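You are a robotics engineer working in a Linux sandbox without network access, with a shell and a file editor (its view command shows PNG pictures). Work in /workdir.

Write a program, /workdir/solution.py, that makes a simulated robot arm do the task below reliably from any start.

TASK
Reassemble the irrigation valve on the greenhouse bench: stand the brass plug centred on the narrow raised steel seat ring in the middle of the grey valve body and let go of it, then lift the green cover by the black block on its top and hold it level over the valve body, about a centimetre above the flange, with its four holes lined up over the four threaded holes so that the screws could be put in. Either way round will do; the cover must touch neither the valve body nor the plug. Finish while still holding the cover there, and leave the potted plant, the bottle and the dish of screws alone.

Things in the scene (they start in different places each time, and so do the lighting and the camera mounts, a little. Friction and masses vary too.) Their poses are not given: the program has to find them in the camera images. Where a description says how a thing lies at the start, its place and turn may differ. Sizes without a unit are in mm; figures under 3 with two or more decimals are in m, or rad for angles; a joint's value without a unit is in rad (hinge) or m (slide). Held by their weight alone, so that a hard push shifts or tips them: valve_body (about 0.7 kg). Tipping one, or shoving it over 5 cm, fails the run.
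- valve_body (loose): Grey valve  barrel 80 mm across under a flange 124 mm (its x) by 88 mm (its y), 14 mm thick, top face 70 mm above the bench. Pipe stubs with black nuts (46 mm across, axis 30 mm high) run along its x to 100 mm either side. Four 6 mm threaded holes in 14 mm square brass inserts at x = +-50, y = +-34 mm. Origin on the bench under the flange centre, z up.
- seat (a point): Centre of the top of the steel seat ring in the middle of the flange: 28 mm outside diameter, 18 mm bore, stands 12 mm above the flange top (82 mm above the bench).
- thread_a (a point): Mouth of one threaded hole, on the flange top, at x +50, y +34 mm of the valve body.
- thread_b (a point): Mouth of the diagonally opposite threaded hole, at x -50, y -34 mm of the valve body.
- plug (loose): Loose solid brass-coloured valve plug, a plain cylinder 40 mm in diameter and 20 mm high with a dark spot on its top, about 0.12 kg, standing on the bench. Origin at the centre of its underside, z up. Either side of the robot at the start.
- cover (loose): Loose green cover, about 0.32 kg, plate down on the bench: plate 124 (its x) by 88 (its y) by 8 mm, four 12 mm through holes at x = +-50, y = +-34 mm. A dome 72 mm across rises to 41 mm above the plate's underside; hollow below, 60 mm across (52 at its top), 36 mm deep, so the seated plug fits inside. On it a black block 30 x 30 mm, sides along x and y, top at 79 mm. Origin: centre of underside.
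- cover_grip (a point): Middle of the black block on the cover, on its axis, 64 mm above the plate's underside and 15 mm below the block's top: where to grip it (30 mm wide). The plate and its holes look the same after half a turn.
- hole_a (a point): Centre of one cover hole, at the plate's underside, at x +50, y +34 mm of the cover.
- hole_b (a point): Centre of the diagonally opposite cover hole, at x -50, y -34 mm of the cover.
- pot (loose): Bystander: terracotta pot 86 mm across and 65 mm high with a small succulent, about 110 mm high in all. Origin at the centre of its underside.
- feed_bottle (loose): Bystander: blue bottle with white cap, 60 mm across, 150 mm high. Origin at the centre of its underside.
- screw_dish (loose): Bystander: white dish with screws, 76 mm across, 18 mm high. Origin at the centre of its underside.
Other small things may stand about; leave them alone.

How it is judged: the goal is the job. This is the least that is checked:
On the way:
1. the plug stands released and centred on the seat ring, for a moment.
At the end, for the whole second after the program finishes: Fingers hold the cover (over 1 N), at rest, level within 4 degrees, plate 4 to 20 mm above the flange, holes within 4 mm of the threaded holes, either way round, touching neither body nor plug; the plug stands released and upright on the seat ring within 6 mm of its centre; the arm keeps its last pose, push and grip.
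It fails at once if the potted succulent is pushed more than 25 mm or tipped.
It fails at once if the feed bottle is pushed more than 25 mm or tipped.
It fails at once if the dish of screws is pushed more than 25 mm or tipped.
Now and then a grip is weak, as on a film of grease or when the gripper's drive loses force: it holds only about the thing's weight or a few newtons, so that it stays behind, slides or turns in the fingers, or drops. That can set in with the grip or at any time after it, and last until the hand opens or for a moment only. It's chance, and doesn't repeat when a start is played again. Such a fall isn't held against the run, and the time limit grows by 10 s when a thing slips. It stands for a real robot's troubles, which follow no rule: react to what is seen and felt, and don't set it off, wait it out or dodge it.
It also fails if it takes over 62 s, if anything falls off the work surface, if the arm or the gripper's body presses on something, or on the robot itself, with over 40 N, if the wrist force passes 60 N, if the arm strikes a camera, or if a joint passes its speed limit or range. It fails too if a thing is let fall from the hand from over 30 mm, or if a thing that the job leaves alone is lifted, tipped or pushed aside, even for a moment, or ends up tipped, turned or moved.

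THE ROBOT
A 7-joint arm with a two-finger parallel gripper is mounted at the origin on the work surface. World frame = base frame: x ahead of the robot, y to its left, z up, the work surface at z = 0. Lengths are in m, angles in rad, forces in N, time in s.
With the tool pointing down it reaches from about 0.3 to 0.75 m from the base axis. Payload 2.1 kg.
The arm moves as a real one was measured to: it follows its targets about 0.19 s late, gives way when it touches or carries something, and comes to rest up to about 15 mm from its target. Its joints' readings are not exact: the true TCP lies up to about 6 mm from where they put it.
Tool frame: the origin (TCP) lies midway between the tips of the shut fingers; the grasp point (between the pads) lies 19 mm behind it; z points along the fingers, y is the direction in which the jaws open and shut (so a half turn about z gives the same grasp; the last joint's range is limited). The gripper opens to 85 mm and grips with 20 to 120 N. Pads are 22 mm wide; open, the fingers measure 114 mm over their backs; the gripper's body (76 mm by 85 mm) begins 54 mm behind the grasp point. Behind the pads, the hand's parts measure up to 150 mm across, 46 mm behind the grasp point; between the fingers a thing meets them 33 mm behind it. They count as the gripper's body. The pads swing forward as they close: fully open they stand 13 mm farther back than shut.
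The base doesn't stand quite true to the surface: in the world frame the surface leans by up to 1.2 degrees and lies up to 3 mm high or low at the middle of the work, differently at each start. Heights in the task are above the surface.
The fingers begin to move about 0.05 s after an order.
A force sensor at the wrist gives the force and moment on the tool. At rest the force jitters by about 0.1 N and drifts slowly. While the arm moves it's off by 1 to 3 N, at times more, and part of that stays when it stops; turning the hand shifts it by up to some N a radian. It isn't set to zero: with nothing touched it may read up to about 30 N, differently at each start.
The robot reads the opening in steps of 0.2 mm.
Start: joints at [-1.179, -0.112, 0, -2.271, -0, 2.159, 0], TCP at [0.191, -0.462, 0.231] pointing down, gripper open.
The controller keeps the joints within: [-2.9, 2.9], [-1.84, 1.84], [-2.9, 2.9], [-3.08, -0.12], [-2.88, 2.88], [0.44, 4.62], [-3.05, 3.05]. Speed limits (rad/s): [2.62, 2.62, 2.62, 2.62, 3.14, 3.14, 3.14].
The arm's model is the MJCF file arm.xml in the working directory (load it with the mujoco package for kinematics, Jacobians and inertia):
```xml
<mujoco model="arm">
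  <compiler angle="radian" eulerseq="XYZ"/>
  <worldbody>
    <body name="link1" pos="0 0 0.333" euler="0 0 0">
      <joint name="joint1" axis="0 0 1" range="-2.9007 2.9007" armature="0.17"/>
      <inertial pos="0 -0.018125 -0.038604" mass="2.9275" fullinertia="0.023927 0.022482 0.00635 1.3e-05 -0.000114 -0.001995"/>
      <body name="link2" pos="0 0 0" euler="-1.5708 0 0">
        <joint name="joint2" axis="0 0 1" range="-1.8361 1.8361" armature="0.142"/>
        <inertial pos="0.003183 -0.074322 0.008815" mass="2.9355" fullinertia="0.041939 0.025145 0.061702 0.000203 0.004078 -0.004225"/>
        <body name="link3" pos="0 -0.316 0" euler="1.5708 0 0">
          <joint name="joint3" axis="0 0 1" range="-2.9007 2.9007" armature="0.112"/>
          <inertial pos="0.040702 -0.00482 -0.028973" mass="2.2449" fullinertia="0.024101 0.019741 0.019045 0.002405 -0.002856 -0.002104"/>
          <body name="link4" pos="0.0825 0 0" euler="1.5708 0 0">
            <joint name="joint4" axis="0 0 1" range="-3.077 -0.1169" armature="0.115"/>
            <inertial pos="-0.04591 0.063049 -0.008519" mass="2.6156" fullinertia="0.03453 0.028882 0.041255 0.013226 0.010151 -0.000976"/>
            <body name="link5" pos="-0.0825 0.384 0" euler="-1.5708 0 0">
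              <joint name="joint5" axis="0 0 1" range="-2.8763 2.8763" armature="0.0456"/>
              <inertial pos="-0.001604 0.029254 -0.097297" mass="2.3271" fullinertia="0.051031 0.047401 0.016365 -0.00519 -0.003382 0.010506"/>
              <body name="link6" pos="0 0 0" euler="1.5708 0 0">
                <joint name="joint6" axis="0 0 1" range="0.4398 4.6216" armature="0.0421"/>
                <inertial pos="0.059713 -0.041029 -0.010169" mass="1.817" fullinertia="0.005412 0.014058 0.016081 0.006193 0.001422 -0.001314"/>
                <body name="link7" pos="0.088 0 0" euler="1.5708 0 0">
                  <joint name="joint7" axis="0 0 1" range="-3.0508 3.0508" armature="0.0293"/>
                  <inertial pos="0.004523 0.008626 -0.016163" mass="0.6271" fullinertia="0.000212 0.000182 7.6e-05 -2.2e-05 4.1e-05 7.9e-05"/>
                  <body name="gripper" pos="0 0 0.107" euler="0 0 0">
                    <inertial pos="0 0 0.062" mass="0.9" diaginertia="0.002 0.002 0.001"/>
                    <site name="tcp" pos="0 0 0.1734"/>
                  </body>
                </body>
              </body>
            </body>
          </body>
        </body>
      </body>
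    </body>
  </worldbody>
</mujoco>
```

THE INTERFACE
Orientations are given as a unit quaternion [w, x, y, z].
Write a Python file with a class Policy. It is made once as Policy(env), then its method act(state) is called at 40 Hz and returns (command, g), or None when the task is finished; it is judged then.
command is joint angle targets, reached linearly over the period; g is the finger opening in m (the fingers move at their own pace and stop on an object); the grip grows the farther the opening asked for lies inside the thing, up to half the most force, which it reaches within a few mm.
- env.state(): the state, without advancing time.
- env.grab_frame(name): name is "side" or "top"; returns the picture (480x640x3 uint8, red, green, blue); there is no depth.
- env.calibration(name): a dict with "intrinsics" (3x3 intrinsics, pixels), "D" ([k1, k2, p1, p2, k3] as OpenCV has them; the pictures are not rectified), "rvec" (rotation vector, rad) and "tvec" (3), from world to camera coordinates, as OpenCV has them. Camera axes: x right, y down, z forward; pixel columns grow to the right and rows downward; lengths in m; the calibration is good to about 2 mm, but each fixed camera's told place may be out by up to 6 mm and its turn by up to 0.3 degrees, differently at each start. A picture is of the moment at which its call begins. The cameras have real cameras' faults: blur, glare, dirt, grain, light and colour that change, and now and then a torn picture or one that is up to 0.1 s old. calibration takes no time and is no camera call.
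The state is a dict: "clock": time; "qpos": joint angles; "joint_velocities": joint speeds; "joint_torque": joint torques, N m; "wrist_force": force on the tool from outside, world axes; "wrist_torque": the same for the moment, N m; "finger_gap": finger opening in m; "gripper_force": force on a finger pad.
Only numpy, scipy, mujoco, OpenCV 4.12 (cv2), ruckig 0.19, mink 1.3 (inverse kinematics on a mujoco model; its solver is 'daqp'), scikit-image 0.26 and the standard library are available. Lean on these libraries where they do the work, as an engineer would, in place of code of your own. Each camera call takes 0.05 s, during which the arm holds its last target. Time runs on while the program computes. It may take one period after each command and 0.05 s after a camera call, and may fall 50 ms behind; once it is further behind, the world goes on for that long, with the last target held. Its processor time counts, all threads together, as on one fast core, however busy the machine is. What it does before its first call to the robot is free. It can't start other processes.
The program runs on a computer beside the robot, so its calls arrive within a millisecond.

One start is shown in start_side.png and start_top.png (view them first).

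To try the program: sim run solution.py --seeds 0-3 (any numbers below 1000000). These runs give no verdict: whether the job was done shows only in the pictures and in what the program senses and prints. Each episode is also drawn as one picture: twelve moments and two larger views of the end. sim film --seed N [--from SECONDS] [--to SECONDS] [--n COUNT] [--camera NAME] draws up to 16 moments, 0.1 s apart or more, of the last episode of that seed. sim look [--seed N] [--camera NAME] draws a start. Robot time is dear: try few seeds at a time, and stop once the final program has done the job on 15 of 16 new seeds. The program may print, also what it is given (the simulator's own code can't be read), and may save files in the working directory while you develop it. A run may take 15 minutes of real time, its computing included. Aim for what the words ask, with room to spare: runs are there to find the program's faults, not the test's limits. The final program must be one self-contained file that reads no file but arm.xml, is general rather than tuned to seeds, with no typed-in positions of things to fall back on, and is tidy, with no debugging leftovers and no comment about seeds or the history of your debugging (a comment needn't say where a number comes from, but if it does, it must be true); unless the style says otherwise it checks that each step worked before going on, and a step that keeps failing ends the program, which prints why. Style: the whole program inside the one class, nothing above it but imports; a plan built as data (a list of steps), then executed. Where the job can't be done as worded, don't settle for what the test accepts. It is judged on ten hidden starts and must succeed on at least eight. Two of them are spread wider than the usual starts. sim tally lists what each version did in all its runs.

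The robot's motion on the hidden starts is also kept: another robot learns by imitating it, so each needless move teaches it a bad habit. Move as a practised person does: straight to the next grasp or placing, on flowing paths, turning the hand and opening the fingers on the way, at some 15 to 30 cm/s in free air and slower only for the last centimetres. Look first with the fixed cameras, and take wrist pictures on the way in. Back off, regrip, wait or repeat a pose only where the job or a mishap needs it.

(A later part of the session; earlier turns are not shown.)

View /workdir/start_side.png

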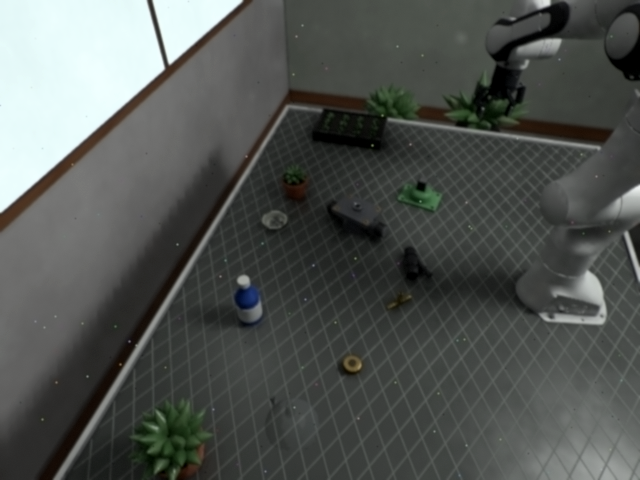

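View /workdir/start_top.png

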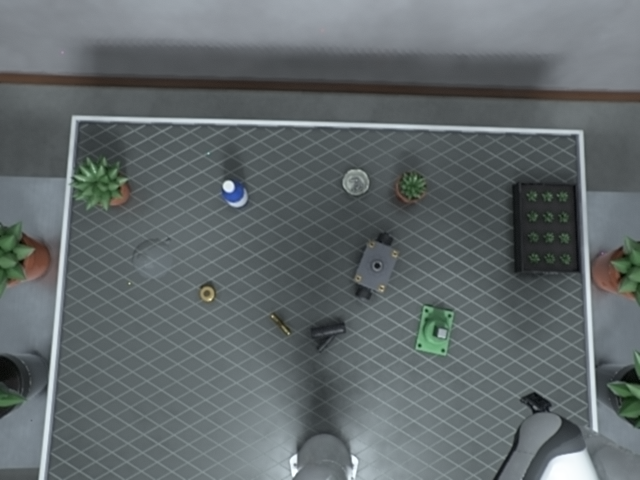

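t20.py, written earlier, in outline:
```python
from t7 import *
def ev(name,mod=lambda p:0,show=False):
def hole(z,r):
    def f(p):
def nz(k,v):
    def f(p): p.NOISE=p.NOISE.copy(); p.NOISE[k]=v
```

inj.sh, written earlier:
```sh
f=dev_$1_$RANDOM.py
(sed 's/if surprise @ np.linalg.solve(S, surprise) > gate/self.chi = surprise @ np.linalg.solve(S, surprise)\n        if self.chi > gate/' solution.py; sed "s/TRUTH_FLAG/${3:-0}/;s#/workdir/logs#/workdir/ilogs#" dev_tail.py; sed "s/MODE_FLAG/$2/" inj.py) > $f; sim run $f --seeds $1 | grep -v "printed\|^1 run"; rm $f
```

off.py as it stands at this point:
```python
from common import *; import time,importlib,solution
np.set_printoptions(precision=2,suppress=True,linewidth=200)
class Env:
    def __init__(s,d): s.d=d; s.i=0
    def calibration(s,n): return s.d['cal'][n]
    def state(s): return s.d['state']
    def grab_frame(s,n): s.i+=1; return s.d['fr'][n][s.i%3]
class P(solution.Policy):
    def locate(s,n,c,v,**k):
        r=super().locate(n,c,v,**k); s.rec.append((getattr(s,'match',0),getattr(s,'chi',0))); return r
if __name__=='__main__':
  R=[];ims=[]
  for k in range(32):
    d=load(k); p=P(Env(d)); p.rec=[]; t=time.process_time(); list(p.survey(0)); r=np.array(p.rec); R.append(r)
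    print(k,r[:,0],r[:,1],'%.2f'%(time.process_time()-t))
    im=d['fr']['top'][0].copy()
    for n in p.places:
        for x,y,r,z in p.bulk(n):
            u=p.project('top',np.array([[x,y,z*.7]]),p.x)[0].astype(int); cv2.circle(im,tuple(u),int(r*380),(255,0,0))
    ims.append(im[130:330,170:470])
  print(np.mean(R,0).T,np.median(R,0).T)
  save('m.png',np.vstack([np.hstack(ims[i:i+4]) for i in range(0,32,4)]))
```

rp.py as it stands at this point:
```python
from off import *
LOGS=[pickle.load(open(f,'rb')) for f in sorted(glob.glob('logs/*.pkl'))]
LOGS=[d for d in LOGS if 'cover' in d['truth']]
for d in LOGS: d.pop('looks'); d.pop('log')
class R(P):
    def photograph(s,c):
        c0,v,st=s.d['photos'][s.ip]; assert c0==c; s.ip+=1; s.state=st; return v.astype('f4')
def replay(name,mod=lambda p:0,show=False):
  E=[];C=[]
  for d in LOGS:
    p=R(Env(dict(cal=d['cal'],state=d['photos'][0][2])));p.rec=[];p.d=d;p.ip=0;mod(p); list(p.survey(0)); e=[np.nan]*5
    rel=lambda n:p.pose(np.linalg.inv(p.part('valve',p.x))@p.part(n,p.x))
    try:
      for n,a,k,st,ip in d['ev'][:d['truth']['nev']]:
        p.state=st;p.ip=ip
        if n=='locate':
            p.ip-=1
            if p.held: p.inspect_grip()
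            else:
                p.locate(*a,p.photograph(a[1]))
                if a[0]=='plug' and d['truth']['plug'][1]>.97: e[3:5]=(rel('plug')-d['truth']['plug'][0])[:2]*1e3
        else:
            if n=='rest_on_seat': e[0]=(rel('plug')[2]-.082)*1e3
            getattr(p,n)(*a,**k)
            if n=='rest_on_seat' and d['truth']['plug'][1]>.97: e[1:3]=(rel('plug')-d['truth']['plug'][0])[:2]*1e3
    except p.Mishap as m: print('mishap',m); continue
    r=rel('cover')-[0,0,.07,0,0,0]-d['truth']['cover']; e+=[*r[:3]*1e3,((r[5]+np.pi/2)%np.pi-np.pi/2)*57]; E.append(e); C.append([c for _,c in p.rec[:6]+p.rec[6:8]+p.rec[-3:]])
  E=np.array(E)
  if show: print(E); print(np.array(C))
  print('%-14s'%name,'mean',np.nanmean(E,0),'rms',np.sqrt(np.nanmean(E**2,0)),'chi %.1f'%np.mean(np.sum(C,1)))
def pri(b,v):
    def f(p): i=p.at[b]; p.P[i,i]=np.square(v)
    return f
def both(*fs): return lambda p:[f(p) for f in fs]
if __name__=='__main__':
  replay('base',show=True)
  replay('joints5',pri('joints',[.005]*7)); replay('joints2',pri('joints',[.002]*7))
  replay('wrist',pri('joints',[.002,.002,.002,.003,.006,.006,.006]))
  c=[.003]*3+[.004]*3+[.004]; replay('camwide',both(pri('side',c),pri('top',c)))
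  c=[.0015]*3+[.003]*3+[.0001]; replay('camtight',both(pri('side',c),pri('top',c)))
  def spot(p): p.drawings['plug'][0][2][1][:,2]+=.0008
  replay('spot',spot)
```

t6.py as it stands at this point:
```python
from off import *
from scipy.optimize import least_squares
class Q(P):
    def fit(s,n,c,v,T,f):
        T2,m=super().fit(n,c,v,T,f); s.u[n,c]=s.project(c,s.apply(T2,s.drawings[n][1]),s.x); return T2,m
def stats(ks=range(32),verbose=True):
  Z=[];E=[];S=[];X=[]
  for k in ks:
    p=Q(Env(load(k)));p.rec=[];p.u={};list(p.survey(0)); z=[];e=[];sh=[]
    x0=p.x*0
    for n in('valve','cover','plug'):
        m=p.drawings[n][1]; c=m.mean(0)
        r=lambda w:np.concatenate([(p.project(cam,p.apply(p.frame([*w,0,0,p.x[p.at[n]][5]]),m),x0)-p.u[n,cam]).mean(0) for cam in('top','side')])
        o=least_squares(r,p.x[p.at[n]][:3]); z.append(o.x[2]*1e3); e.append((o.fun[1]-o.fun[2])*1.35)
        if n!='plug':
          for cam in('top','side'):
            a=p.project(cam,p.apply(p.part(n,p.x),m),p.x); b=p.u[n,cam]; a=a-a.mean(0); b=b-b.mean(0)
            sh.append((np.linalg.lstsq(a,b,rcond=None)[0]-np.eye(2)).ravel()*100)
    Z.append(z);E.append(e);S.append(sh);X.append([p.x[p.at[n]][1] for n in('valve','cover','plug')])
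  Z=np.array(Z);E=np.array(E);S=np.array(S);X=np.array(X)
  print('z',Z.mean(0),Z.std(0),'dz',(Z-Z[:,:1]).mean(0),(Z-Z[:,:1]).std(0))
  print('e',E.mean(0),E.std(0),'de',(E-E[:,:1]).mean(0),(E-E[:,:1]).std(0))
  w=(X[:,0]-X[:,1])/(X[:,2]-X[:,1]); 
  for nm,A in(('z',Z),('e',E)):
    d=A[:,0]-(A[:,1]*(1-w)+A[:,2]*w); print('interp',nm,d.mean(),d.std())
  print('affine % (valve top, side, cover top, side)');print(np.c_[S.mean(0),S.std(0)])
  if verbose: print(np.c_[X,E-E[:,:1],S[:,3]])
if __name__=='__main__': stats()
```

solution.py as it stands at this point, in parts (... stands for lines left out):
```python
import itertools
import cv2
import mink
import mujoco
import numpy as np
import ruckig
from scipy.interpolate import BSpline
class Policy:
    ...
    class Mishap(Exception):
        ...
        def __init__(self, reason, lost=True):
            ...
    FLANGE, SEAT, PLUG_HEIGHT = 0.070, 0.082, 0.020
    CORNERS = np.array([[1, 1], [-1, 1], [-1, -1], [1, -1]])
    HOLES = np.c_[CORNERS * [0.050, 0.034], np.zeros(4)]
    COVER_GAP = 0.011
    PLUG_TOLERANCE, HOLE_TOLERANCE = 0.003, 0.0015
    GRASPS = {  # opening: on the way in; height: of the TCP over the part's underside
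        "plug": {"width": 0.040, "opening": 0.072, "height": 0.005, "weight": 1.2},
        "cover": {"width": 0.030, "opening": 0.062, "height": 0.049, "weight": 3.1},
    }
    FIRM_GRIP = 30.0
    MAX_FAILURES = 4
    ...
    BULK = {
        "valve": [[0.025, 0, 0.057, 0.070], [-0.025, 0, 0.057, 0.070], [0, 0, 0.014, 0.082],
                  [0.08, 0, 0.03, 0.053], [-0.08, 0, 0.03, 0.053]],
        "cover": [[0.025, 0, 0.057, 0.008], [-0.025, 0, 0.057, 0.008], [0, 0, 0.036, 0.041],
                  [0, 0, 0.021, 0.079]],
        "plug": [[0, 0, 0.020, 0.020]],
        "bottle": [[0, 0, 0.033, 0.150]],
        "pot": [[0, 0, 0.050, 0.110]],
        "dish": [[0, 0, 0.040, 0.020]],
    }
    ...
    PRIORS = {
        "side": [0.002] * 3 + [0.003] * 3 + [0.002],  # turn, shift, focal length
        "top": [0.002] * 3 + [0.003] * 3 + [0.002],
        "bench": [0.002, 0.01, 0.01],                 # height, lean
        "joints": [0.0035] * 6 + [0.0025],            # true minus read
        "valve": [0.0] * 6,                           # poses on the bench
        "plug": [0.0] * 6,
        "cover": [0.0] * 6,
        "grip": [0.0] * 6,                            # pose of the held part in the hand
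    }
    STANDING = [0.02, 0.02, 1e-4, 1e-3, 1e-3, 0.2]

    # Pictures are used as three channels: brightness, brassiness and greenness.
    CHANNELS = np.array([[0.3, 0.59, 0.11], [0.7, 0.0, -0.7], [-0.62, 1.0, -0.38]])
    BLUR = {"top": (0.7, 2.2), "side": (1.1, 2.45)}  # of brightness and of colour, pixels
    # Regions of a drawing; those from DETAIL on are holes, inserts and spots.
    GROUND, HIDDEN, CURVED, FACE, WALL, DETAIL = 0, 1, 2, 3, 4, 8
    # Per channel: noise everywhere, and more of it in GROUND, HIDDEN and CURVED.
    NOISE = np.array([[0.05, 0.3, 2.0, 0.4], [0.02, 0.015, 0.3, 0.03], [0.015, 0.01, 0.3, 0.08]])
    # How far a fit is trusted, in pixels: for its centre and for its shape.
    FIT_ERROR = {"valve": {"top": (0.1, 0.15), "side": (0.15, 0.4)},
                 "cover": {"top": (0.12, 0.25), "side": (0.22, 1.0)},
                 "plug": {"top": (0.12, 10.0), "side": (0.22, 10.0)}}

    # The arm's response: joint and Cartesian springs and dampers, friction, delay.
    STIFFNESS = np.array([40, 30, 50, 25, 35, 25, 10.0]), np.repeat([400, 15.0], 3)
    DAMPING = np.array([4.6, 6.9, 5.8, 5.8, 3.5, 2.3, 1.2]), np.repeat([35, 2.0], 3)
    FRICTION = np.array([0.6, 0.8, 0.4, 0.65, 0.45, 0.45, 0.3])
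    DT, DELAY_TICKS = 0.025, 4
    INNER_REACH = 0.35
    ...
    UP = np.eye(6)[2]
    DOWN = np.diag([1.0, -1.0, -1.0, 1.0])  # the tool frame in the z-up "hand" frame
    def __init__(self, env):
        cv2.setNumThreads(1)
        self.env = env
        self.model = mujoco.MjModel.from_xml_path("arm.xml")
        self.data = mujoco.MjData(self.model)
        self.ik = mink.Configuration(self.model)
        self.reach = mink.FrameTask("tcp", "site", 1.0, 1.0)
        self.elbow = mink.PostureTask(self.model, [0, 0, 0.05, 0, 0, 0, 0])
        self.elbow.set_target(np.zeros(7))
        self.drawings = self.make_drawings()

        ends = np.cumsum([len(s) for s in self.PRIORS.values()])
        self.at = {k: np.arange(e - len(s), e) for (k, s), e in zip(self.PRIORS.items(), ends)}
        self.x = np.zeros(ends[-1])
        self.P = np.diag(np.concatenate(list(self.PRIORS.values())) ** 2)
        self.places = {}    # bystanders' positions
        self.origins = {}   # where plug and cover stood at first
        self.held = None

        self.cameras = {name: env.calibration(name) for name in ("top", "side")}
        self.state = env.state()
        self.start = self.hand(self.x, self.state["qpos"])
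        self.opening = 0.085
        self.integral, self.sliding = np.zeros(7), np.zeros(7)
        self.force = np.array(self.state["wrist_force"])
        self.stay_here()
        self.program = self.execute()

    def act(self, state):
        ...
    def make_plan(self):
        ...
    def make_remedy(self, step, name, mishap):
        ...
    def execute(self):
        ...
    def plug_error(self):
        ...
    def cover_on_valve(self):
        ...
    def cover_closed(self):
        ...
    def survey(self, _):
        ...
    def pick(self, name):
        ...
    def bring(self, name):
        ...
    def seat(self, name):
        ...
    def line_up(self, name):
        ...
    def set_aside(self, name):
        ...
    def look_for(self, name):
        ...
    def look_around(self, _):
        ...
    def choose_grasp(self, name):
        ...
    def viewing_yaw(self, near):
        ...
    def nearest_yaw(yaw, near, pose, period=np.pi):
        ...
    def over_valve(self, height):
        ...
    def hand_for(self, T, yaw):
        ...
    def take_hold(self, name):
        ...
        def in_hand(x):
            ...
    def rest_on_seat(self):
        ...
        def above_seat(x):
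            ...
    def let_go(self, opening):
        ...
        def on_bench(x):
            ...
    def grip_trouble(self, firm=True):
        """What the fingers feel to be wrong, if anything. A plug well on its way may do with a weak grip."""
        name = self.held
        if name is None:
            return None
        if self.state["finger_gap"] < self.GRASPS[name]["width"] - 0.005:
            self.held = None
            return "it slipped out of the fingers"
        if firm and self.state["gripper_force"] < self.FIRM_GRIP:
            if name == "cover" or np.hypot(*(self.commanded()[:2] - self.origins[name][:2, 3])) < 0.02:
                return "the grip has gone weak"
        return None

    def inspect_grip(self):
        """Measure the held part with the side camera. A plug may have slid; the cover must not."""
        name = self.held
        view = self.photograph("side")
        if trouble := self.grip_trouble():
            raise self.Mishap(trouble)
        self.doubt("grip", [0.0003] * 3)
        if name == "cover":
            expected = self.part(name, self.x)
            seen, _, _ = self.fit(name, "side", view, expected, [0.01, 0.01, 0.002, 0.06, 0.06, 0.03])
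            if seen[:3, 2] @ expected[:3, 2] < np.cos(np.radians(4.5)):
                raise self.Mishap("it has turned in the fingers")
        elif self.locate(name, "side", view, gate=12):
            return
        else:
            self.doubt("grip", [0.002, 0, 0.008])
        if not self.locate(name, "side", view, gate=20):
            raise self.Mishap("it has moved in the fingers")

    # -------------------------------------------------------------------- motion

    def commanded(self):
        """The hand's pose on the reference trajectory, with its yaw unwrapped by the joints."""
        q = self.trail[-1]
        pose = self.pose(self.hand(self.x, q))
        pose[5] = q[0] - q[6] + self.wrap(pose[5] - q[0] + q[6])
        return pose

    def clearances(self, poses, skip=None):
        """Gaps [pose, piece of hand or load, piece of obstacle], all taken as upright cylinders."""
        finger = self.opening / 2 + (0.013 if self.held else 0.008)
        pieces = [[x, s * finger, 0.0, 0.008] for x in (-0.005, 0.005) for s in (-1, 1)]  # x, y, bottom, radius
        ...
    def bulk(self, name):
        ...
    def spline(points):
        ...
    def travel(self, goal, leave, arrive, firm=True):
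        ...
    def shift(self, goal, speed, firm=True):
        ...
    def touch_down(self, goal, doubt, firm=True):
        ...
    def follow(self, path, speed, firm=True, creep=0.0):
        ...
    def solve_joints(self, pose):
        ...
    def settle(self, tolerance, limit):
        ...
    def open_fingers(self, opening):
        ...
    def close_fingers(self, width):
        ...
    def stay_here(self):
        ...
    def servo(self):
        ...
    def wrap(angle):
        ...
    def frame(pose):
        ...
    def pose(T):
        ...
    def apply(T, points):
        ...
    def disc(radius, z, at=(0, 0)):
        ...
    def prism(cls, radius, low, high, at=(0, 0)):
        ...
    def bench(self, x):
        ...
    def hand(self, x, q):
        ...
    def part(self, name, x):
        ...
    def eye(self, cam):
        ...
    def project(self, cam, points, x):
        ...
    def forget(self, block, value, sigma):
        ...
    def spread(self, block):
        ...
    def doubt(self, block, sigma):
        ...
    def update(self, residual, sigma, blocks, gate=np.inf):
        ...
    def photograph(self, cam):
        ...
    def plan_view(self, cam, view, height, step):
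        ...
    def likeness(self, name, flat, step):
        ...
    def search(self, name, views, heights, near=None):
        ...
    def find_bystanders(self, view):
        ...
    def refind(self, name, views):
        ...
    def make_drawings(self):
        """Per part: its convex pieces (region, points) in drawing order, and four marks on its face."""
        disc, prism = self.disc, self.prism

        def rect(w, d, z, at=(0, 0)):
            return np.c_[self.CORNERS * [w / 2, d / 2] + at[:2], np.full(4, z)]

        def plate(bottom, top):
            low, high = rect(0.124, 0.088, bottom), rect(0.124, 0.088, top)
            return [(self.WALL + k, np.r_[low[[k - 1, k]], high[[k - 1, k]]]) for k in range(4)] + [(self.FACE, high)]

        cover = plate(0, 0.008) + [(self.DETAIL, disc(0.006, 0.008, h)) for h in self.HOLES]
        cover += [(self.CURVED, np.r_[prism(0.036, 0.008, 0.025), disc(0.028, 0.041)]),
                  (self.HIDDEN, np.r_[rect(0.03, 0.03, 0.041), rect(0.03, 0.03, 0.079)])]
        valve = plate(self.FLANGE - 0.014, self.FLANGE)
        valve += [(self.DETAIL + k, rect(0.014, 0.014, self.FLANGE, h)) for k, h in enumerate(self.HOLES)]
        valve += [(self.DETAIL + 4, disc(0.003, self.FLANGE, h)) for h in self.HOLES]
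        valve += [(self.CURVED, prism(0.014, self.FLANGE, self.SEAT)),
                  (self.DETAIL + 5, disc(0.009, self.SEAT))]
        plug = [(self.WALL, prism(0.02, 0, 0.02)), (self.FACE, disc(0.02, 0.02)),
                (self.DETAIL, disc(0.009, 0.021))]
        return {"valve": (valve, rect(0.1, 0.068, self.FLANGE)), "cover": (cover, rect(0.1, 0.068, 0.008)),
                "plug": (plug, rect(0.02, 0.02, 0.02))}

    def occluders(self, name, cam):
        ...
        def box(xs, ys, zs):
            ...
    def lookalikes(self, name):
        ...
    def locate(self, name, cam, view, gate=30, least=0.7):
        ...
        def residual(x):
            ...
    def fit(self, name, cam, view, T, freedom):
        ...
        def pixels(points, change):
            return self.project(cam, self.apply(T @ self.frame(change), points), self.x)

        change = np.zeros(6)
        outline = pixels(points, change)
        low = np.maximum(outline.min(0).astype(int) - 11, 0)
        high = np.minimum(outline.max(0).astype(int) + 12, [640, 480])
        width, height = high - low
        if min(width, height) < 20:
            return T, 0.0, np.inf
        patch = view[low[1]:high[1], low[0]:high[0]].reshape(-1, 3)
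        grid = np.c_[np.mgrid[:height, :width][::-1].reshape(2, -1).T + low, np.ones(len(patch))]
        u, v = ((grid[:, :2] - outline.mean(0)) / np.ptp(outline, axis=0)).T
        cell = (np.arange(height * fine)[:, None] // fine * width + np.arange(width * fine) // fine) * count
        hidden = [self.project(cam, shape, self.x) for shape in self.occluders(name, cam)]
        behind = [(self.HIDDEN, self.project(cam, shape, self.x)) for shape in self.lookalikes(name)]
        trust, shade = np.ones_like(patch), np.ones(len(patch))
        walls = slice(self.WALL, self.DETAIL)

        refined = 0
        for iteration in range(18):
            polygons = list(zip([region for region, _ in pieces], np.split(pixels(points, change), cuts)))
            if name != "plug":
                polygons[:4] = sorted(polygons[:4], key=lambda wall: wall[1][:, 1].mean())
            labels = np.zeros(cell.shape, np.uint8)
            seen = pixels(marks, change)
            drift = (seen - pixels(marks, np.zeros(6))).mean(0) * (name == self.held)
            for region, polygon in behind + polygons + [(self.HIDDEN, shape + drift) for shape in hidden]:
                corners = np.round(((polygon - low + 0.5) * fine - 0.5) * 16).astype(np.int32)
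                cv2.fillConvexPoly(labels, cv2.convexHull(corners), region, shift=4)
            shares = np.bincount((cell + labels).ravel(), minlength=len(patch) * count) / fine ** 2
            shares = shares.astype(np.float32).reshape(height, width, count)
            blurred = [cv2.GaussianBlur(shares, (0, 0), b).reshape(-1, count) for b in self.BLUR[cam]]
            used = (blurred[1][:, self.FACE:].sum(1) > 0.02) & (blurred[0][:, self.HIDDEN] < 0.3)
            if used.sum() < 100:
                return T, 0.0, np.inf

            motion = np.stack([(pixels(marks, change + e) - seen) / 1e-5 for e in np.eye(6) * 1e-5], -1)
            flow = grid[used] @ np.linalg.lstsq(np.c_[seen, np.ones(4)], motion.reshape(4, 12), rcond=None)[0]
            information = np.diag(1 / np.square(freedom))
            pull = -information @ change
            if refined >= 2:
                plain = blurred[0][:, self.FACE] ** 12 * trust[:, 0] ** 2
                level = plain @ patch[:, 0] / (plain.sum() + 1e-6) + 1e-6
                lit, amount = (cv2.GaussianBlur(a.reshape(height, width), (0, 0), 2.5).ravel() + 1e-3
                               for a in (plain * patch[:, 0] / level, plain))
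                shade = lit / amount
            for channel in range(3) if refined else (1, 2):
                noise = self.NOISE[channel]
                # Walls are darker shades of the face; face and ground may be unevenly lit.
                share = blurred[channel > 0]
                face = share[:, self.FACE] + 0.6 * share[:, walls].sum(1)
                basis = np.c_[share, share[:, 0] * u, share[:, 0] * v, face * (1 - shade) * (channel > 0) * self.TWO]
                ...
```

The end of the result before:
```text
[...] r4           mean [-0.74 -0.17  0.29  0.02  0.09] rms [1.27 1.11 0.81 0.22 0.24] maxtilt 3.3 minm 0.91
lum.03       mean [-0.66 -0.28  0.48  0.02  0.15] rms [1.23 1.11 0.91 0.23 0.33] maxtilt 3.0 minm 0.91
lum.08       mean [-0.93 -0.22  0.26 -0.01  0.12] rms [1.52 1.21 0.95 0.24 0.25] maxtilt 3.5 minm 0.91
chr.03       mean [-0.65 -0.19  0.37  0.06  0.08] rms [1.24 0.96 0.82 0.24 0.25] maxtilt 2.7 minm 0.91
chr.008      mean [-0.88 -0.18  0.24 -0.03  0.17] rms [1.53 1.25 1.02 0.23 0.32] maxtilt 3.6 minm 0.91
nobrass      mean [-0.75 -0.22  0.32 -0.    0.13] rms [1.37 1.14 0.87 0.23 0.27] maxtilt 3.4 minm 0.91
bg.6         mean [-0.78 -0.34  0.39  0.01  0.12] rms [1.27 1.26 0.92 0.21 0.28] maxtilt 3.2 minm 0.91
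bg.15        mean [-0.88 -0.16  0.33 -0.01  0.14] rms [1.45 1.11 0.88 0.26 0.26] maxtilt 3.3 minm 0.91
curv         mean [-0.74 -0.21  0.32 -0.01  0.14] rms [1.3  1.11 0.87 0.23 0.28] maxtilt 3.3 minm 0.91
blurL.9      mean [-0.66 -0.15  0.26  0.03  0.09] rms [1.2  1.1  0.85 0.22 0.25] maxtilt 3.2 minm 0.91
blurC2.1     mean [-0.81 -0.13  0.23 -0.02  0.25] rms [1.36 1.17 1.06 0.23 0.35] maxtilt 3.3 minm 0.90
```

```bash
cd /workdir; python - <<'E'
s=open('solution.py').read()
def rep(a,b):
    global s
    assert s.count(a)==1,(s.count(a),a); s=s.replace(a,b)
rep("    TWO=1\n","");rep(" * self.TWO]","]")
rep("disc(0.006, 0.008, h)","disc(0.005, 0.008, h)")
rep('"side": (1.1, 2.45)','"side": (1.0, 2.45)')
rep("[0.02, 0.015, 0.3, 0.03], [0.015, 0.01, 0.3, 0.08]","[0.022, 0.015, 0.3, 0.03], [0.022, 0.01, 0.3, 0.08]")
i=s.index("    def inspect_grip"); j=s.index("    # -------------------------------------------------------------------- motion")
s=s[:i]+'''    def inspect_grip(self):
        """Check the grip by feel and measure the held part with the side camera."""
        view = self.photograph("side")
        if trouble := self.grip_trouble():
            raise self.Mishap(trouble)
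        self.doubt("grip", [0.0003] * 3)
        if not (self.plug_in_hand(view) if self.held == "plug" else self.cover_in_hand(view)):
            raise self.Mishap("it has moved in the fingers")

    def plug_in_hand(self, view):
        """A plug that has slid can still be seated, since contact will tell its height."""
        if self.locate("plug", "side", view, gate=12):
            return True
        self.doubt("grip", [0.002, 0, 0.008])
        return self.locate("plug", "side", view)

    def cover_in_hand(self, view):
        """The cover must neither slide nor turn. Once that has been suspected, more evidence is asked for."""
        gate, tilt = (60, 9.0) if self.cover_suspected else (20, 5.0)
        expected = self.part("cover", self.x)
        seen, _, _ = self.fit("cover", "side", view, expected, [0.01, 0.01, 0.002, 0.06, 0.06, 0.03])
        if seen[:3, 2] @ expected[:3, 2] > np.cos(np.radians(tilt)) and self.locate("cover", "side", view, gate):
            return True
        self.cover_suspected = True
        return False

'''+s[j:]
rep("        self.held = None\n\n        self.cameras","        self.held = None\n        self.cover_suspected = False\n\n        self.cameras")
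open('solution.py','w').write(s)
for f in('dev_tail.py','off.py'):
    d=open(f).read().replace("def locate(s,n,c,v,**k)","def locate(s,n,c,v,*a,**k)").replace("super().locate(n,c,v,**k)","super().locate(n,c,v,*a,**k)"); open(f,'w').write(d)
d=open('rp.py').read().replace("            getattr(p,n)(*a,**k)\n","            if n=='let_go': next(p.let_go(.0),0)\n            else: getattr(p,n)(*a,**k)\n"); open('rp.py','w').write(d)
d=open('t6.py').read().replace("T2,m=super","T2,m,z=super").replace("return T2,m","return T2,m,z"); open('t6.py','w').write(d)
E
export OMP_NUM_THREADS=1; python -c "
from t20 import *
ev('now')"; python -c "
from rp import *
replay('base')"; python -c "
from t6 import *
stats(verbose=False)"
bash inj.sh 15 "('cover','hover',.35)" 1 >o1 & sleep 1; bash inj.sh 16 "('cover','near',.35)" >o2 & sleep 1; bash inj.sh 17 "('plug','near',.25)" > o3 & sleep 1; bash inj.sh 18 "('cover','end','weak')" 1 > o4; wait; cat o1 o2 o3 o4
```

```text
now          mean [-0.58 -0.14  0.3   0.06  0.04] rms [1.09 0.99 0.8  0.23 0.23] maxtilt 2.9 minm 0.91
base           mean [-0.63 -0.1  -0.62  0.14 -0.51 -0.19  0.04  0.18 -0.07] rms [1.32 0.56 1.36 0.49 0.94 0.6  0.73 1.06 0.23] chi 0.0
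z [-1.37 -1.45 -1.37] [6.44 7.56 7.23] dz [ 0.   -0.08 -0.  ] [0.   3.18 3.8 ]
e [-0.62 -0.54 -0.52] [2.8  2.85 2.9 ] de [0.   0.07 0.1 ] [0.   0.73 0.72]
interp z 0.02785896665141971 1.7692756437123442
interp e -0.06424731680739404 0.32299370981285036
affine % (valve top, side, cover top, side)
[[-0.02 -0.02  0.01 -0.03  0.1   0.04  0.04  0.11]
 [ 0.1  -0.   -0.18  0.35  0.26  0.31  0.37  0.84]
 [-0.01 -0.01 -0.   -0.02  0.3   0.08  0.06  0.14]
 [ 0.05  0.   -0.16  0.29  0.31  0.41  0.65  0.88]]
seed 15: stopped at 54.66 s: the program stopped with an error, or used up its computing time (54.66 s, 2.13 s of it while the program computed)
  peaks (forces smoothed over 0.04 s; joint_speed as a share of its limit): {'wrist_N': 7.35, 'joint_speed': 0.31}
    Traceback (most recent call last):
      File "/workdir/dev_15_22194.py", line 1027, in act
        r=super().act(st)
      File "/workdir/dev_15_22194.py", line 1014, in act
        pickle.dump(dict(cal=s.cameras,log=s.log,looks=s.looks,x=s.x,P=s.P,ev=s.ev,photos=s.photos,truth=s.truth),open(name,'wb')); print(name)
        ~~~~~~~~~~~^^^^^^^^^^^^^^^^^^^^^^^^^^^^^^^^^^^^^^^^^^^^^^^^^^^^^^^^^^^^^^^^^^^^^^^^^^^^^^^^^^^^^^^^^^^^^^^^^^^^^^^^^^^^^^^
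    OSError: [Errno 27] File too large
      5.43 plug side ok=1 m=1.00 chi=0.5 moved [-0.81 -0.94  0.01] rel [ -1.29  -2.74  99.17  -0.09   0.23 -44.87] grip [-0.15 -3.89  0.  ] F 60
      contact at 82.6
      6.56 plug side ok=1 m=0.99 chi=0.3 moved [ 0.29 -0.19  0.  ] rel [  1.29   0.09  82.1    0.01  -0.15 -44.65] grip [ 0.02 -4.25  0.  ] F 0
      TRUTH plug [ 1.85 -1.51] m=1.00
    INJECT ('cover', 'hover', 0.35) 11.68
    11.9 s: bring cover: the grip has gone weak
    12.5 s: set_aside cover: it slipped out of the fingers
      15.61 cover top ok=1 m=0.99 chi=0.4 moved [ 1.63 -3.11  2.92] rel [13.65 -3.25 72.94  3.39  4.55 -2.57] grip [ -1.28 -48.62   0.  ] F 0
      15.61 cover side ok=1 m=0.99 chi=4.6 moved [-0.01 -0.75 -3.42] rel [13.94 -3.83 69.67  1.34  1.72 -2.47] grip [ -1.24 -48.78   0.  ] F 0
      15.61 cover top ok=1 m=0.99 chi=0.2 moved [-0.08  0.64  3.78] rel [13.59 -3.23 73.42  3.51  4.43 -2.57] grip [ -1.23 -48.77   0.  ] F 0
      15.61 cover side ok=1 m=0.99 chi=4.0 moved [ 0.05 -0.74 -3.8 ] rel [13.93 -3.84 69.74  1.2   1.55 -2.47] grip [ -1.21 -48.87   0.  ] F 0
      15.61 cover top ok=1 m=0.99 chi=0.2 moved [-0.13  0.62  3.89] rel [13.54 -3.28 73.6   3.4   4.56 -2.58] grip [ -1.21 -48.85   0.  ] F 0
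      15.61 cover side ok=1 m=0.99 chi=4.0 moved [ 0.13 -0.73 -4.15] rel [13.95 -3.88 69.56  1.16  1.49 -2.47] grip [ -1.19 -48.93   0.  ] F 0
    20.9 s: set_aside cover: it slipped out of the fingers
      24.30 cover top ok=1 m=0.98 chi=0.2 moved [ 3.52 -0.06  2.37] rel [ 7.28  2.95 72.33  2.76  1.09  2.07] grip [ -0.4  -48.89   0.  ] F 0
      24.30 cover side ok=1 m=0.99 chi=0.8 moved [ 0.01 -0.53 -2.61] rel [ 7.53  2.45 69.74 -0.15 -0.25  2.08] grip [ -0.41 -48.9    0.  ] F 0
      24.30 cover top ok=1 m=0.98 chi=0.1 moved [-0.01  0.46  2.18] rel [ 7.32  2.89 71.91  2.39  0.9   2.07] grip [ -0.41 -48.89   0.  ] F 0
      24.30 cover side ok=1 m=0.99 chi=0.6 moved [ 0.01 -0.48 -2.15] rel [ 7.55  2.43 69.77 -0.38 -0.34  2.08] grip [ -0.42 -48.91   0.  ] F 0
      24.30 cover top ok=1 m=0.98 chi=0.1 moved [-0.04  0.48  2.22] rel [ 7.3   2.89 71.97  2.42  0.97  2.06] grip [ -0.42 -48.9    0.  ] F 0
      24.30 cover side ok=1 m=0.99 chi=0.6 moved [ 0.02 -0.49 -2.27] rel [ 7.53  2.42 69.71 -0.36 -0.31  2.07] grip [ -0.43 -48.91   0.  ] F 0
      37.71 cover top ok=1 m=0.99 chi=0.2 moved [ 1.72 -3.29 -0.03] rel [-147.41  213.05    0.01    0.      0.    -29.01] grip [  0.06 -48.54   0.  ] F 0
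      37.71 cover side ok=1 m=0.99 chi=0.0 moved [-0.01 -0.04  0.  ] rel [-147.41  213.02    0.01    0.      0.    -29.02] grip [  0.07 -48.57   0.  ] F 0
      37.71 plug top ok=1 m=1.00 chi=0.0 moved [ 0.39 -0.48  0.03] rel [ 9.17 -1.14 82.03  0.    0.   26.13] grip [  0.06 -48.56   0.  ] F 0
      37.71 plug side ok=1 m=1.00 chi=1.4 moved [ 0.31 -0.02 -1.3 ] rel [ 9.43 -1.1  80.72  0.    0.   26.42] grip [  0.11 -48.55   0.  ] F 0
      37.71 plug top ok=1 m=1.00 chi=0.0 moved [-0.22 -0.   -0.02] rel [ 9.23 -1.2  80.71  0.    0.   26.67] grip [  0.11 -48.55   0.  ] F 0
      37.71 plug side ok=1 m=1.00 chi=1.2 moved [0.24 0.05 0.01] rel [ 9.4  -1.09 80.71  0.    0.   26.93] grip [  0.14 -48.53   0.  ] F 0
      37.71 plug top ok=1 m=1.00 chi=0.0 moved [-0.14 -0.02 -0.01] rel [ 9.28 -1.16 80.7   0.    0.   27.09] grip [  0.14 -48.53   0.  ] F 0
      37.71 plug side ok=1 m=1.00 chi=0.8 moved [0.19 0.04 0.04] rel [ 9.42 -1.07 80.74  0.    0.   27.42] grip [  0.17 -48.52   0.  ] F 0
      37.71 valve top ok=1 m=0.99 chi=0.0 moved [-0.16  0.69  0.01] rel [ 0. -0.  0.  0.  0.  0.] grip [  0.17 -48.52   0.  ] F 0
      37.71 valve side ok=1 m=0.75 chi=6.9 moved [ 0.08 -0.07 -0.24] rel [-0.  0.  0.  0. -0.  0.] grip [  0.5  -47.75   0.  ] F 0
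      42.83 plug side ok=1 m=1.00 chi=0.1 moved [-0.05 -0.05  0.19] rel [  0.69   0.39  99.86   0.07  -0.   -44.68] grip [ 0.43 -4.3  -0.  ] F 60
      contact at 81.6
      43.86 plug side ok=1 m=1.00 chi=0.0 moved [ 0.12 -0.02  0.01] rel [ -0.31  -0.39  81.94   0.    -0.02 -44.74] grip [ 0.38 -4.05  0.  ] F 0
      TRUTH plug [-0.19 -1.15] m=1.00
      49.31 cover side ok=1 m=0.98 chi=4.0 moved [ 3.74  0.55 -1.37] rel [  1.71   4.42 122.75  -0.02   0.1    0.24] grip [  4.71 -49.07  -0.03] F 59
      50.43 cover side ok=1 m=0.98 chi=0.3 moved [-0.29 -0.02 -0.02] rel [ 0.4  -0.55 81.37 -0.04 -0.03 -0.03] grip [  4.44 -49.04  -0.03] F 59
    Holding the cover 11.4 mm up, holes within 0.7 mm (estimated).
      TRUTH cover xy [0.14 0.32] gap 11.8 yaw 0.44 m=0.98  worst hole 0.8
seed 15 drawn, picture: /workdir/pics/film_62_15.png
seed 16: stopped at 58.74 s: the program stopped with an error, or used up its computing time (58.74 s, 1.79 s of it while the program computed)
  peaks (forces smoothed over 0.04 s; joint_speed as a share of its limit): {'wrist_N': 12.62, 'joint_speed': 0.27}
    Traceback (most recent call last):
      File "/workdir/dev_16_26800.py", line 1027, in act
        r=super().act(st)
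      File "/workdir/dev_16_26800.py", line 1014, in act
        pickle.dump(dict(cal=s.cameras,log=s.log,looks=s.looks,x=s.x,P=s.P,ev=s.ev,photos=s.photos,truth=s.truth),open(name,'wb')); print(name)
        ~~~~~~~~~~~^^^^^^^^^^^^^^^^^^^^^^^^^^^^^^^^^^^^^^^^^^^^^^^^^^^^^^^^^^^^^^^^^^^^^^^^^^^^^^^^^^^^^^^^^^^^^^^^^^^^^^^^^^^^^^^
    OSError: [Errno 27] File too large
      7.28 plug side ok=1 m=1.00 chi=1.2 moved [-1.54 -0.28 -0.67] rel [ -2.13  -1.47  99.    -0.16   0.13 -61.02] grip [ 0.05 -3.84  0.  ] F 60
      contact at 81.9
      8.26 plug side ok=1 m=0.99 chi=0.2 moved [-0.33  0.05 -0.04] rel [  0.15  -0.3   81.94  -0.03  -0.2  -61.  ] grip [-0.05 -3.64  0.  ] F 0
    INJECT ('cover', 'near', 0.35) 14.91
    15.2 s: bring cover: the grip has gone weak
    15.7 s: set_aside cover: it slipped out of the fingers
      19.76 cover top ok=1 m=0.98 chi=0.3 moved [-3.22 -1.76  7.13] rel [-1.74 15.74 77.1  -1.85 -0.33 14.63] grip [ -1.06 -49.29  -0.  ] F 0
      19.76 cover side ok=1 m=0.99 chi=1.2 moved [ 0.9   0.7  -5.57] rel [-0.87 16.48 71.34 -0.88 -0.49 14.68] grip [ -1.11 -49.14  -0.  ] F 0
      19.76 cover top ok=1 m=0.98 chi=0.1 moved [-0.98 -0.56  5.87] rel [-1.72 15.73 77.19 -2.05 -0.22 14.63] grip [ -1.14 -49.12  -0.  ] F 0
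      19.76 cover side ok=1 m=0.99 chi=1.0 moved [ 0.89  0.67 -5.67] rel [-0.87 16.47 71.37 -1.   -0.47 14.67] grip [ -1.2  -48.98  -0.  ] F 0
      19.76 cover top ok=1 m=0.98 chi=0.1 moved [-0.93 -0.55  5.69] rel [-1.68 15.74 77.05 -2.2  -0.16 14.63] grip [ -1.23 -48.96  -0.  ] F 0
      19.76 cover side ok=1 m=0.99 chi=0.8 moved [ 0.87  0.64 -5.56] rel [-0.87 16.47 71.37 -1.08 -0.44 14.67] grip [ -1.29 -48.83  -0.  ] F 0
      32.71 cover top ok=1 m=0.96 chi=0.0 moved [ 0.92 -4.21  0.04] rel [-158.93 -481.63   -0.     -0.     -0.    -50.82] grip [  0.1  -48.31  -0.  ] F 0
      32.71 cover side ok=1 m=0.99 chi=0.8 moved [ 0.21 -0.04  0.31] rel [-158.78 -481.55    0.     -0.     -0.    -50.82] grip [  0.12 -48.52  -0.  ] F 0
      32.71 plug top ok=1 m=0.99 chi=0.1 moved [-0.67  2.84  0.12] rel [ 0.84 30.6  70.14 -0.   -0.    9.26] grip [  0.13 -48.53  -0.  ] F 0
      32.71 plug side ok=1 m=0.98 chi=0.3 moved [-0.78 -0.42  4.73] rel [ 0.14 30.04 74.88 -0.   -0.    9.95] grip [  0.11 -48.56  -0.  ] F 0
      32.71 plug top ok=1 m=0.99 chi=0.1 moved [ 0.04 -0.01 -0.01] rel [ 0.19 30.03 74.88 -0.   -0.   10.6 ] grip [  0.11 -48.56  -0.  ] F 0
      32.71 plug side ok=1 m=0.98 chi=0.1 moved [-0.05 -0.01 -0.03] rel [ 0.14 30.02 74.86 -0.   -0.   11.26] grip [  0.1  -48.58  -0.  ] F 0
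      32.71 plug top ok=1 m=0.99 chi=0.1 moved [0.08 0.04 0.01] rel [ 0.22 30.07 74.86 -0.   -0.   11.86] grip [  0.1  -48.58  -0.  ] F 0
      32.71 plug side ok=1 m=0.98 chi=0.1 moved [-0.05 -0.01 -0.03] rel [ 0.17 30.06 74.84 -0.   -0.   12.43] grip [  0.09 -48.59  -0.  ] F 0
      32.71 valve top ok=1 m=0.97 chi=0.0 moved [-0.24 -0.36  0.  ] rel [-0.  0. -0.  0.  0.  0.] grip [  0.09 -48.59  -0.  ] F 0
      32.71 valve side ok=1 m=0.94 chi=0.9 moved [-0.09 -0.19  0.13] rel [ 0.  0. -0. -0. -0. -0.] grip [  0.11 -48.68  -0.  ] F 0
      39.42 plug side ok=1 m=0.97 chi=2.1 moved [ 0.55  0.26 -0.59] rel [  1.15   1.36 100.53   0.05   0.04 -60.97] grip [ 0.35 -5.35 -0.  ] F 60
      contact at 85.2
      40.29 plug side ok=1 m=0.99 chi=11.0 moved [-1.   -1.96  0.46] rel [ -0.41  -3.31  82.96   0.08   0.04 -61.  ] grip [ 1.95 -6.89 -0.  ] F 0
    40.3 s: seat plug: the plug stands 3.3 mm off centre
      42.19 plug side ok=1 m=1.00 chi=0.9 moved [-0.06 -0.41  0.25] rel [  0.17  -0.85 100.52   0.15   0.03 -60.79] grip [ 0.07 -5.42 -0.  ] F 60
    42.8 s: seat plug: the hand ran into something
      46.34 plug side ok=1 m=0.99 chi=0.1 moved [-0.1  -3.36  0.03] rel [-103.66  144.26    0.     -0.     -0.    -60.49] grip [ 0.03 -5.42 -0.  ] F 0
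      49.39 plug side ok=1 m=1.00 chi=1.0 moved [-0.62  0.18 -0.4 ] rel [  0.2   -0.24  99.28  -0.26   0.07 -60.9 ] grip [-0.27 -5.52  0.  ] F 60
      contact at 81.5
      50.57 plug side ok=1 m=0.99 chi=0.1 moved [-0.24  0.04 -0.02] rel [ -0.21  -0.08  81.83  -0.08  -0.04 -61.02] grip [-0.52 -5.18  0.  ] F 0
      57.54 cover side ok=1 m=0.99 chi=1.6 moved [-2.75 -0.77  0.57] rel [ -1.72  -2.21 124.82   0.07   0.06  -0.13] grip [ -4.75 -49.71   0.02] F 60
      58.64 cover side ok=1 m=0.99 chi=0.1 moved [ 0.01 -0.14  0.04] rel [ 0.28  0.05 81.68  0.04 -0.    0.12] grip [ -4.73 -49.66   0.03] F 60
    Holding the cover 11.7 mm up, holes within 0.4 mm (estimated).
seed 16 drawn, picture: /workdir/pics/film_63_16.png
seed 17: ran (29.15 s, 0.9 s of it while the program computed)
  peaks (forces smoothed over 0.04 s; joint_speed as a share of its limit): {'wrist_N': 8.77, 'joint_speed': 0.37}
    INJECT ('plug', 'near', 0.25) 6.05
    6.5 s: bring plug: it slipped out of the fingers
      10.07 cover top ok=1 m=0.99 chi=0.1 moved [ 2.93 -3.29 -0.02] rel [-59.33 293.56   0.     0.     0.    33.52] grip [ 0.28 -4.16  0.  ] F 0
      10.07 cover side ok=1 m=1.00 chi=0.1 moved [-0.01 -0.1   0.06] rel [-59.34 293.49   0.     0.     0.    33.5 ] grip [ 0.33 -4.22  0.  ] F 0
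      10.07 plug top ok=1 m=0.95 chi=0.3 moved [-0.55 -7.47 -0.06] rel [-151.18  102.32    0.      0.      0.      6.81] grip [ 0.19 -4.23  0.  ] F 0
      10.07 plug side ok=0 m=0.94 chi=103.1 moved [0. 0. 0.] rel [-151.18  102.32    0.      0.      0.      6.81] grip [ 0.19 -4.23  0.  ] F 0
      10.07 valve top ok=1 m=0.98 chi=0.0 moved [-0.17  0.12  0.  ] rel [ 0. -0.  0.  0.  0. -0.] grip [ 0.19 -4.23  0.  ] F 0
      10.07 valve side ok=1 m=0.96 chi=0.1 moved [-0.05  0.03  0.03] rel [-0.  0.  0. -0.  0. -0.] grip [ 0.15 -4.23  0.  ] F 0
      16.65 plug side ok=0 m=0.99 chi=63.2 moved [0. 0. 0.] rel [  0.13  -0.93  99.11  -0.01   0.19 -82.09] grip [ 0.27 -4.76 -0.  ] F 59
      16.65 plug side ok=1 m=0.99 chi=8.7 moved [-2.08 -1.14 14.9 ] rel [ -5.68  -2.88 114.     0.08   0.19 -82.17] grip [ 0.54 11.56  0.  ] F 59
      contact at 97.2
      17.60 plug side ok=1 m=0.99 chi=16.8 moved [ -0.3  -10.26   0.47] rel [  0.81 -11.85  82.39   0.09  -0.31 -82.12] grip [ 9.04 -3.76  0.  ] F 0
    17.6 s: seat plug: the plug stands 11.9 mm off centre
      19.57 plug side ok=1 m=0.99 chi=2.6 moved [-0.98 -0.22 -0.01] rel [ -1.94  -0.37  99.75   0.15  -0.2  -81.95] grip [ 0.26 -5.43 -0.  ] F 60
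      contact at 83.4
      20.52 plug side ok=1 m=0.99 chi=6.9 moved [-0.02 -1.97  0.16] rel [  0.86  -2.81  82.64   0.2   -0.28 -82.06] grip [ 1.48 -6.41 -0.  ] F 0
      25.95 cover side ok=1 m=0.99 chi=1.0 moved [-0.29  0.32 -0.81] rel [ -0.78   1.23 122.89  -0.04   0.07  -0.01] grip [ -1.28 -48.82  89.55] F 60
      27.70 cover side ok=1 m=0.99 chi=0.5 moved [0.13 0.05 0.2 ] rel [ 1.28 -0.36 82.93 -0.07 -0.2   0.05] grip [ -1.22 -48.69  89.57] F 60
    Holding the cover 12.9 mm up, holes within 1.4 mm (estimated).
    /workdir/ilogs/1799215965_18230.pkl
seed 17 drawn, picture: /workdir/pics/film_64_17.png
seed 18: ran (28.93 s, 0.36 s of it while the program computed)
  peaks (forces smoothed over 0.04 s; joint_speed as a share of its limit): {'wrist_N': 5.15, 'joint_speed': 0.29}
      6.59 plug side ok=1 m=0.99 chi=3.9 moved [-0.77 -3.74  1.62] rel [  1.43  -2.13 102.48  -0.2    0.18 -45.9 ] grip [ 2.85 -0.41  0.  ] F 60
      contact at 82.5
      7.59 plug side ok=1 m=1.00 chi=1.1 moved [ 0.52 -0.57 -0.04] rel [  0.78   0.45  82.08   0.03  -0.17 -45.93] grip [ 3.3  -0.71  0.  ] F 0
      TRUTH plug [ 1.96 -0.72] m=1.00
      12.84 cover side ok=1 m=0.99 chi=3.2 moved [ 2.48 -0.07 -1.15] rel [ -0.92   3.38 123.62   0.05  -0.08   0.22] grip [  3.47 -49.42   0.01] F 60
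    INJECT ('cover', 'end', 'weak') 13.71
    13.8 s: line_up cover: the grip has gone weak
      18.41 cover side ok=1 m=0.99 chi=0.0 moved [-0.35  0.41 -0.  ] rel [-88.62 206.52   0.     0.     0.   -12.35] grip [  3.47 -49.42   0.01] F 0
      TRUTH plug [ 1.9  -0.72] m=1.00
      21.76 cover side ok=1 m=0.99 chi=0.7 moved [ 0.76  0.16 -0.12] rel [ -0.74   0.19 124.09  -0.04  -0.1    0.16] grip [  1.01 -49.41   0.  ] F 60
      22.88 cover side ok=1 m=0.98 chi=0.1 moved [ 0.01 -0.01  0.05] rel [ 0.47 -0.17 81.68 -0.04 -0.07  0.07] grip [  1.03 -49.35   0.01] F 60
    Holding the cover 11.7 mm up, holes within 0.6 mm (estimated).
      TRUTH cover xy [0.43 0.08] gap 12.9 yaw 0.30 m=0.96  worst hole 0.7
    /workdir/ilogs/1799215964_18243.pkl
seed 18 drawn, picture: /workdir/pics/film_65_18.png
```

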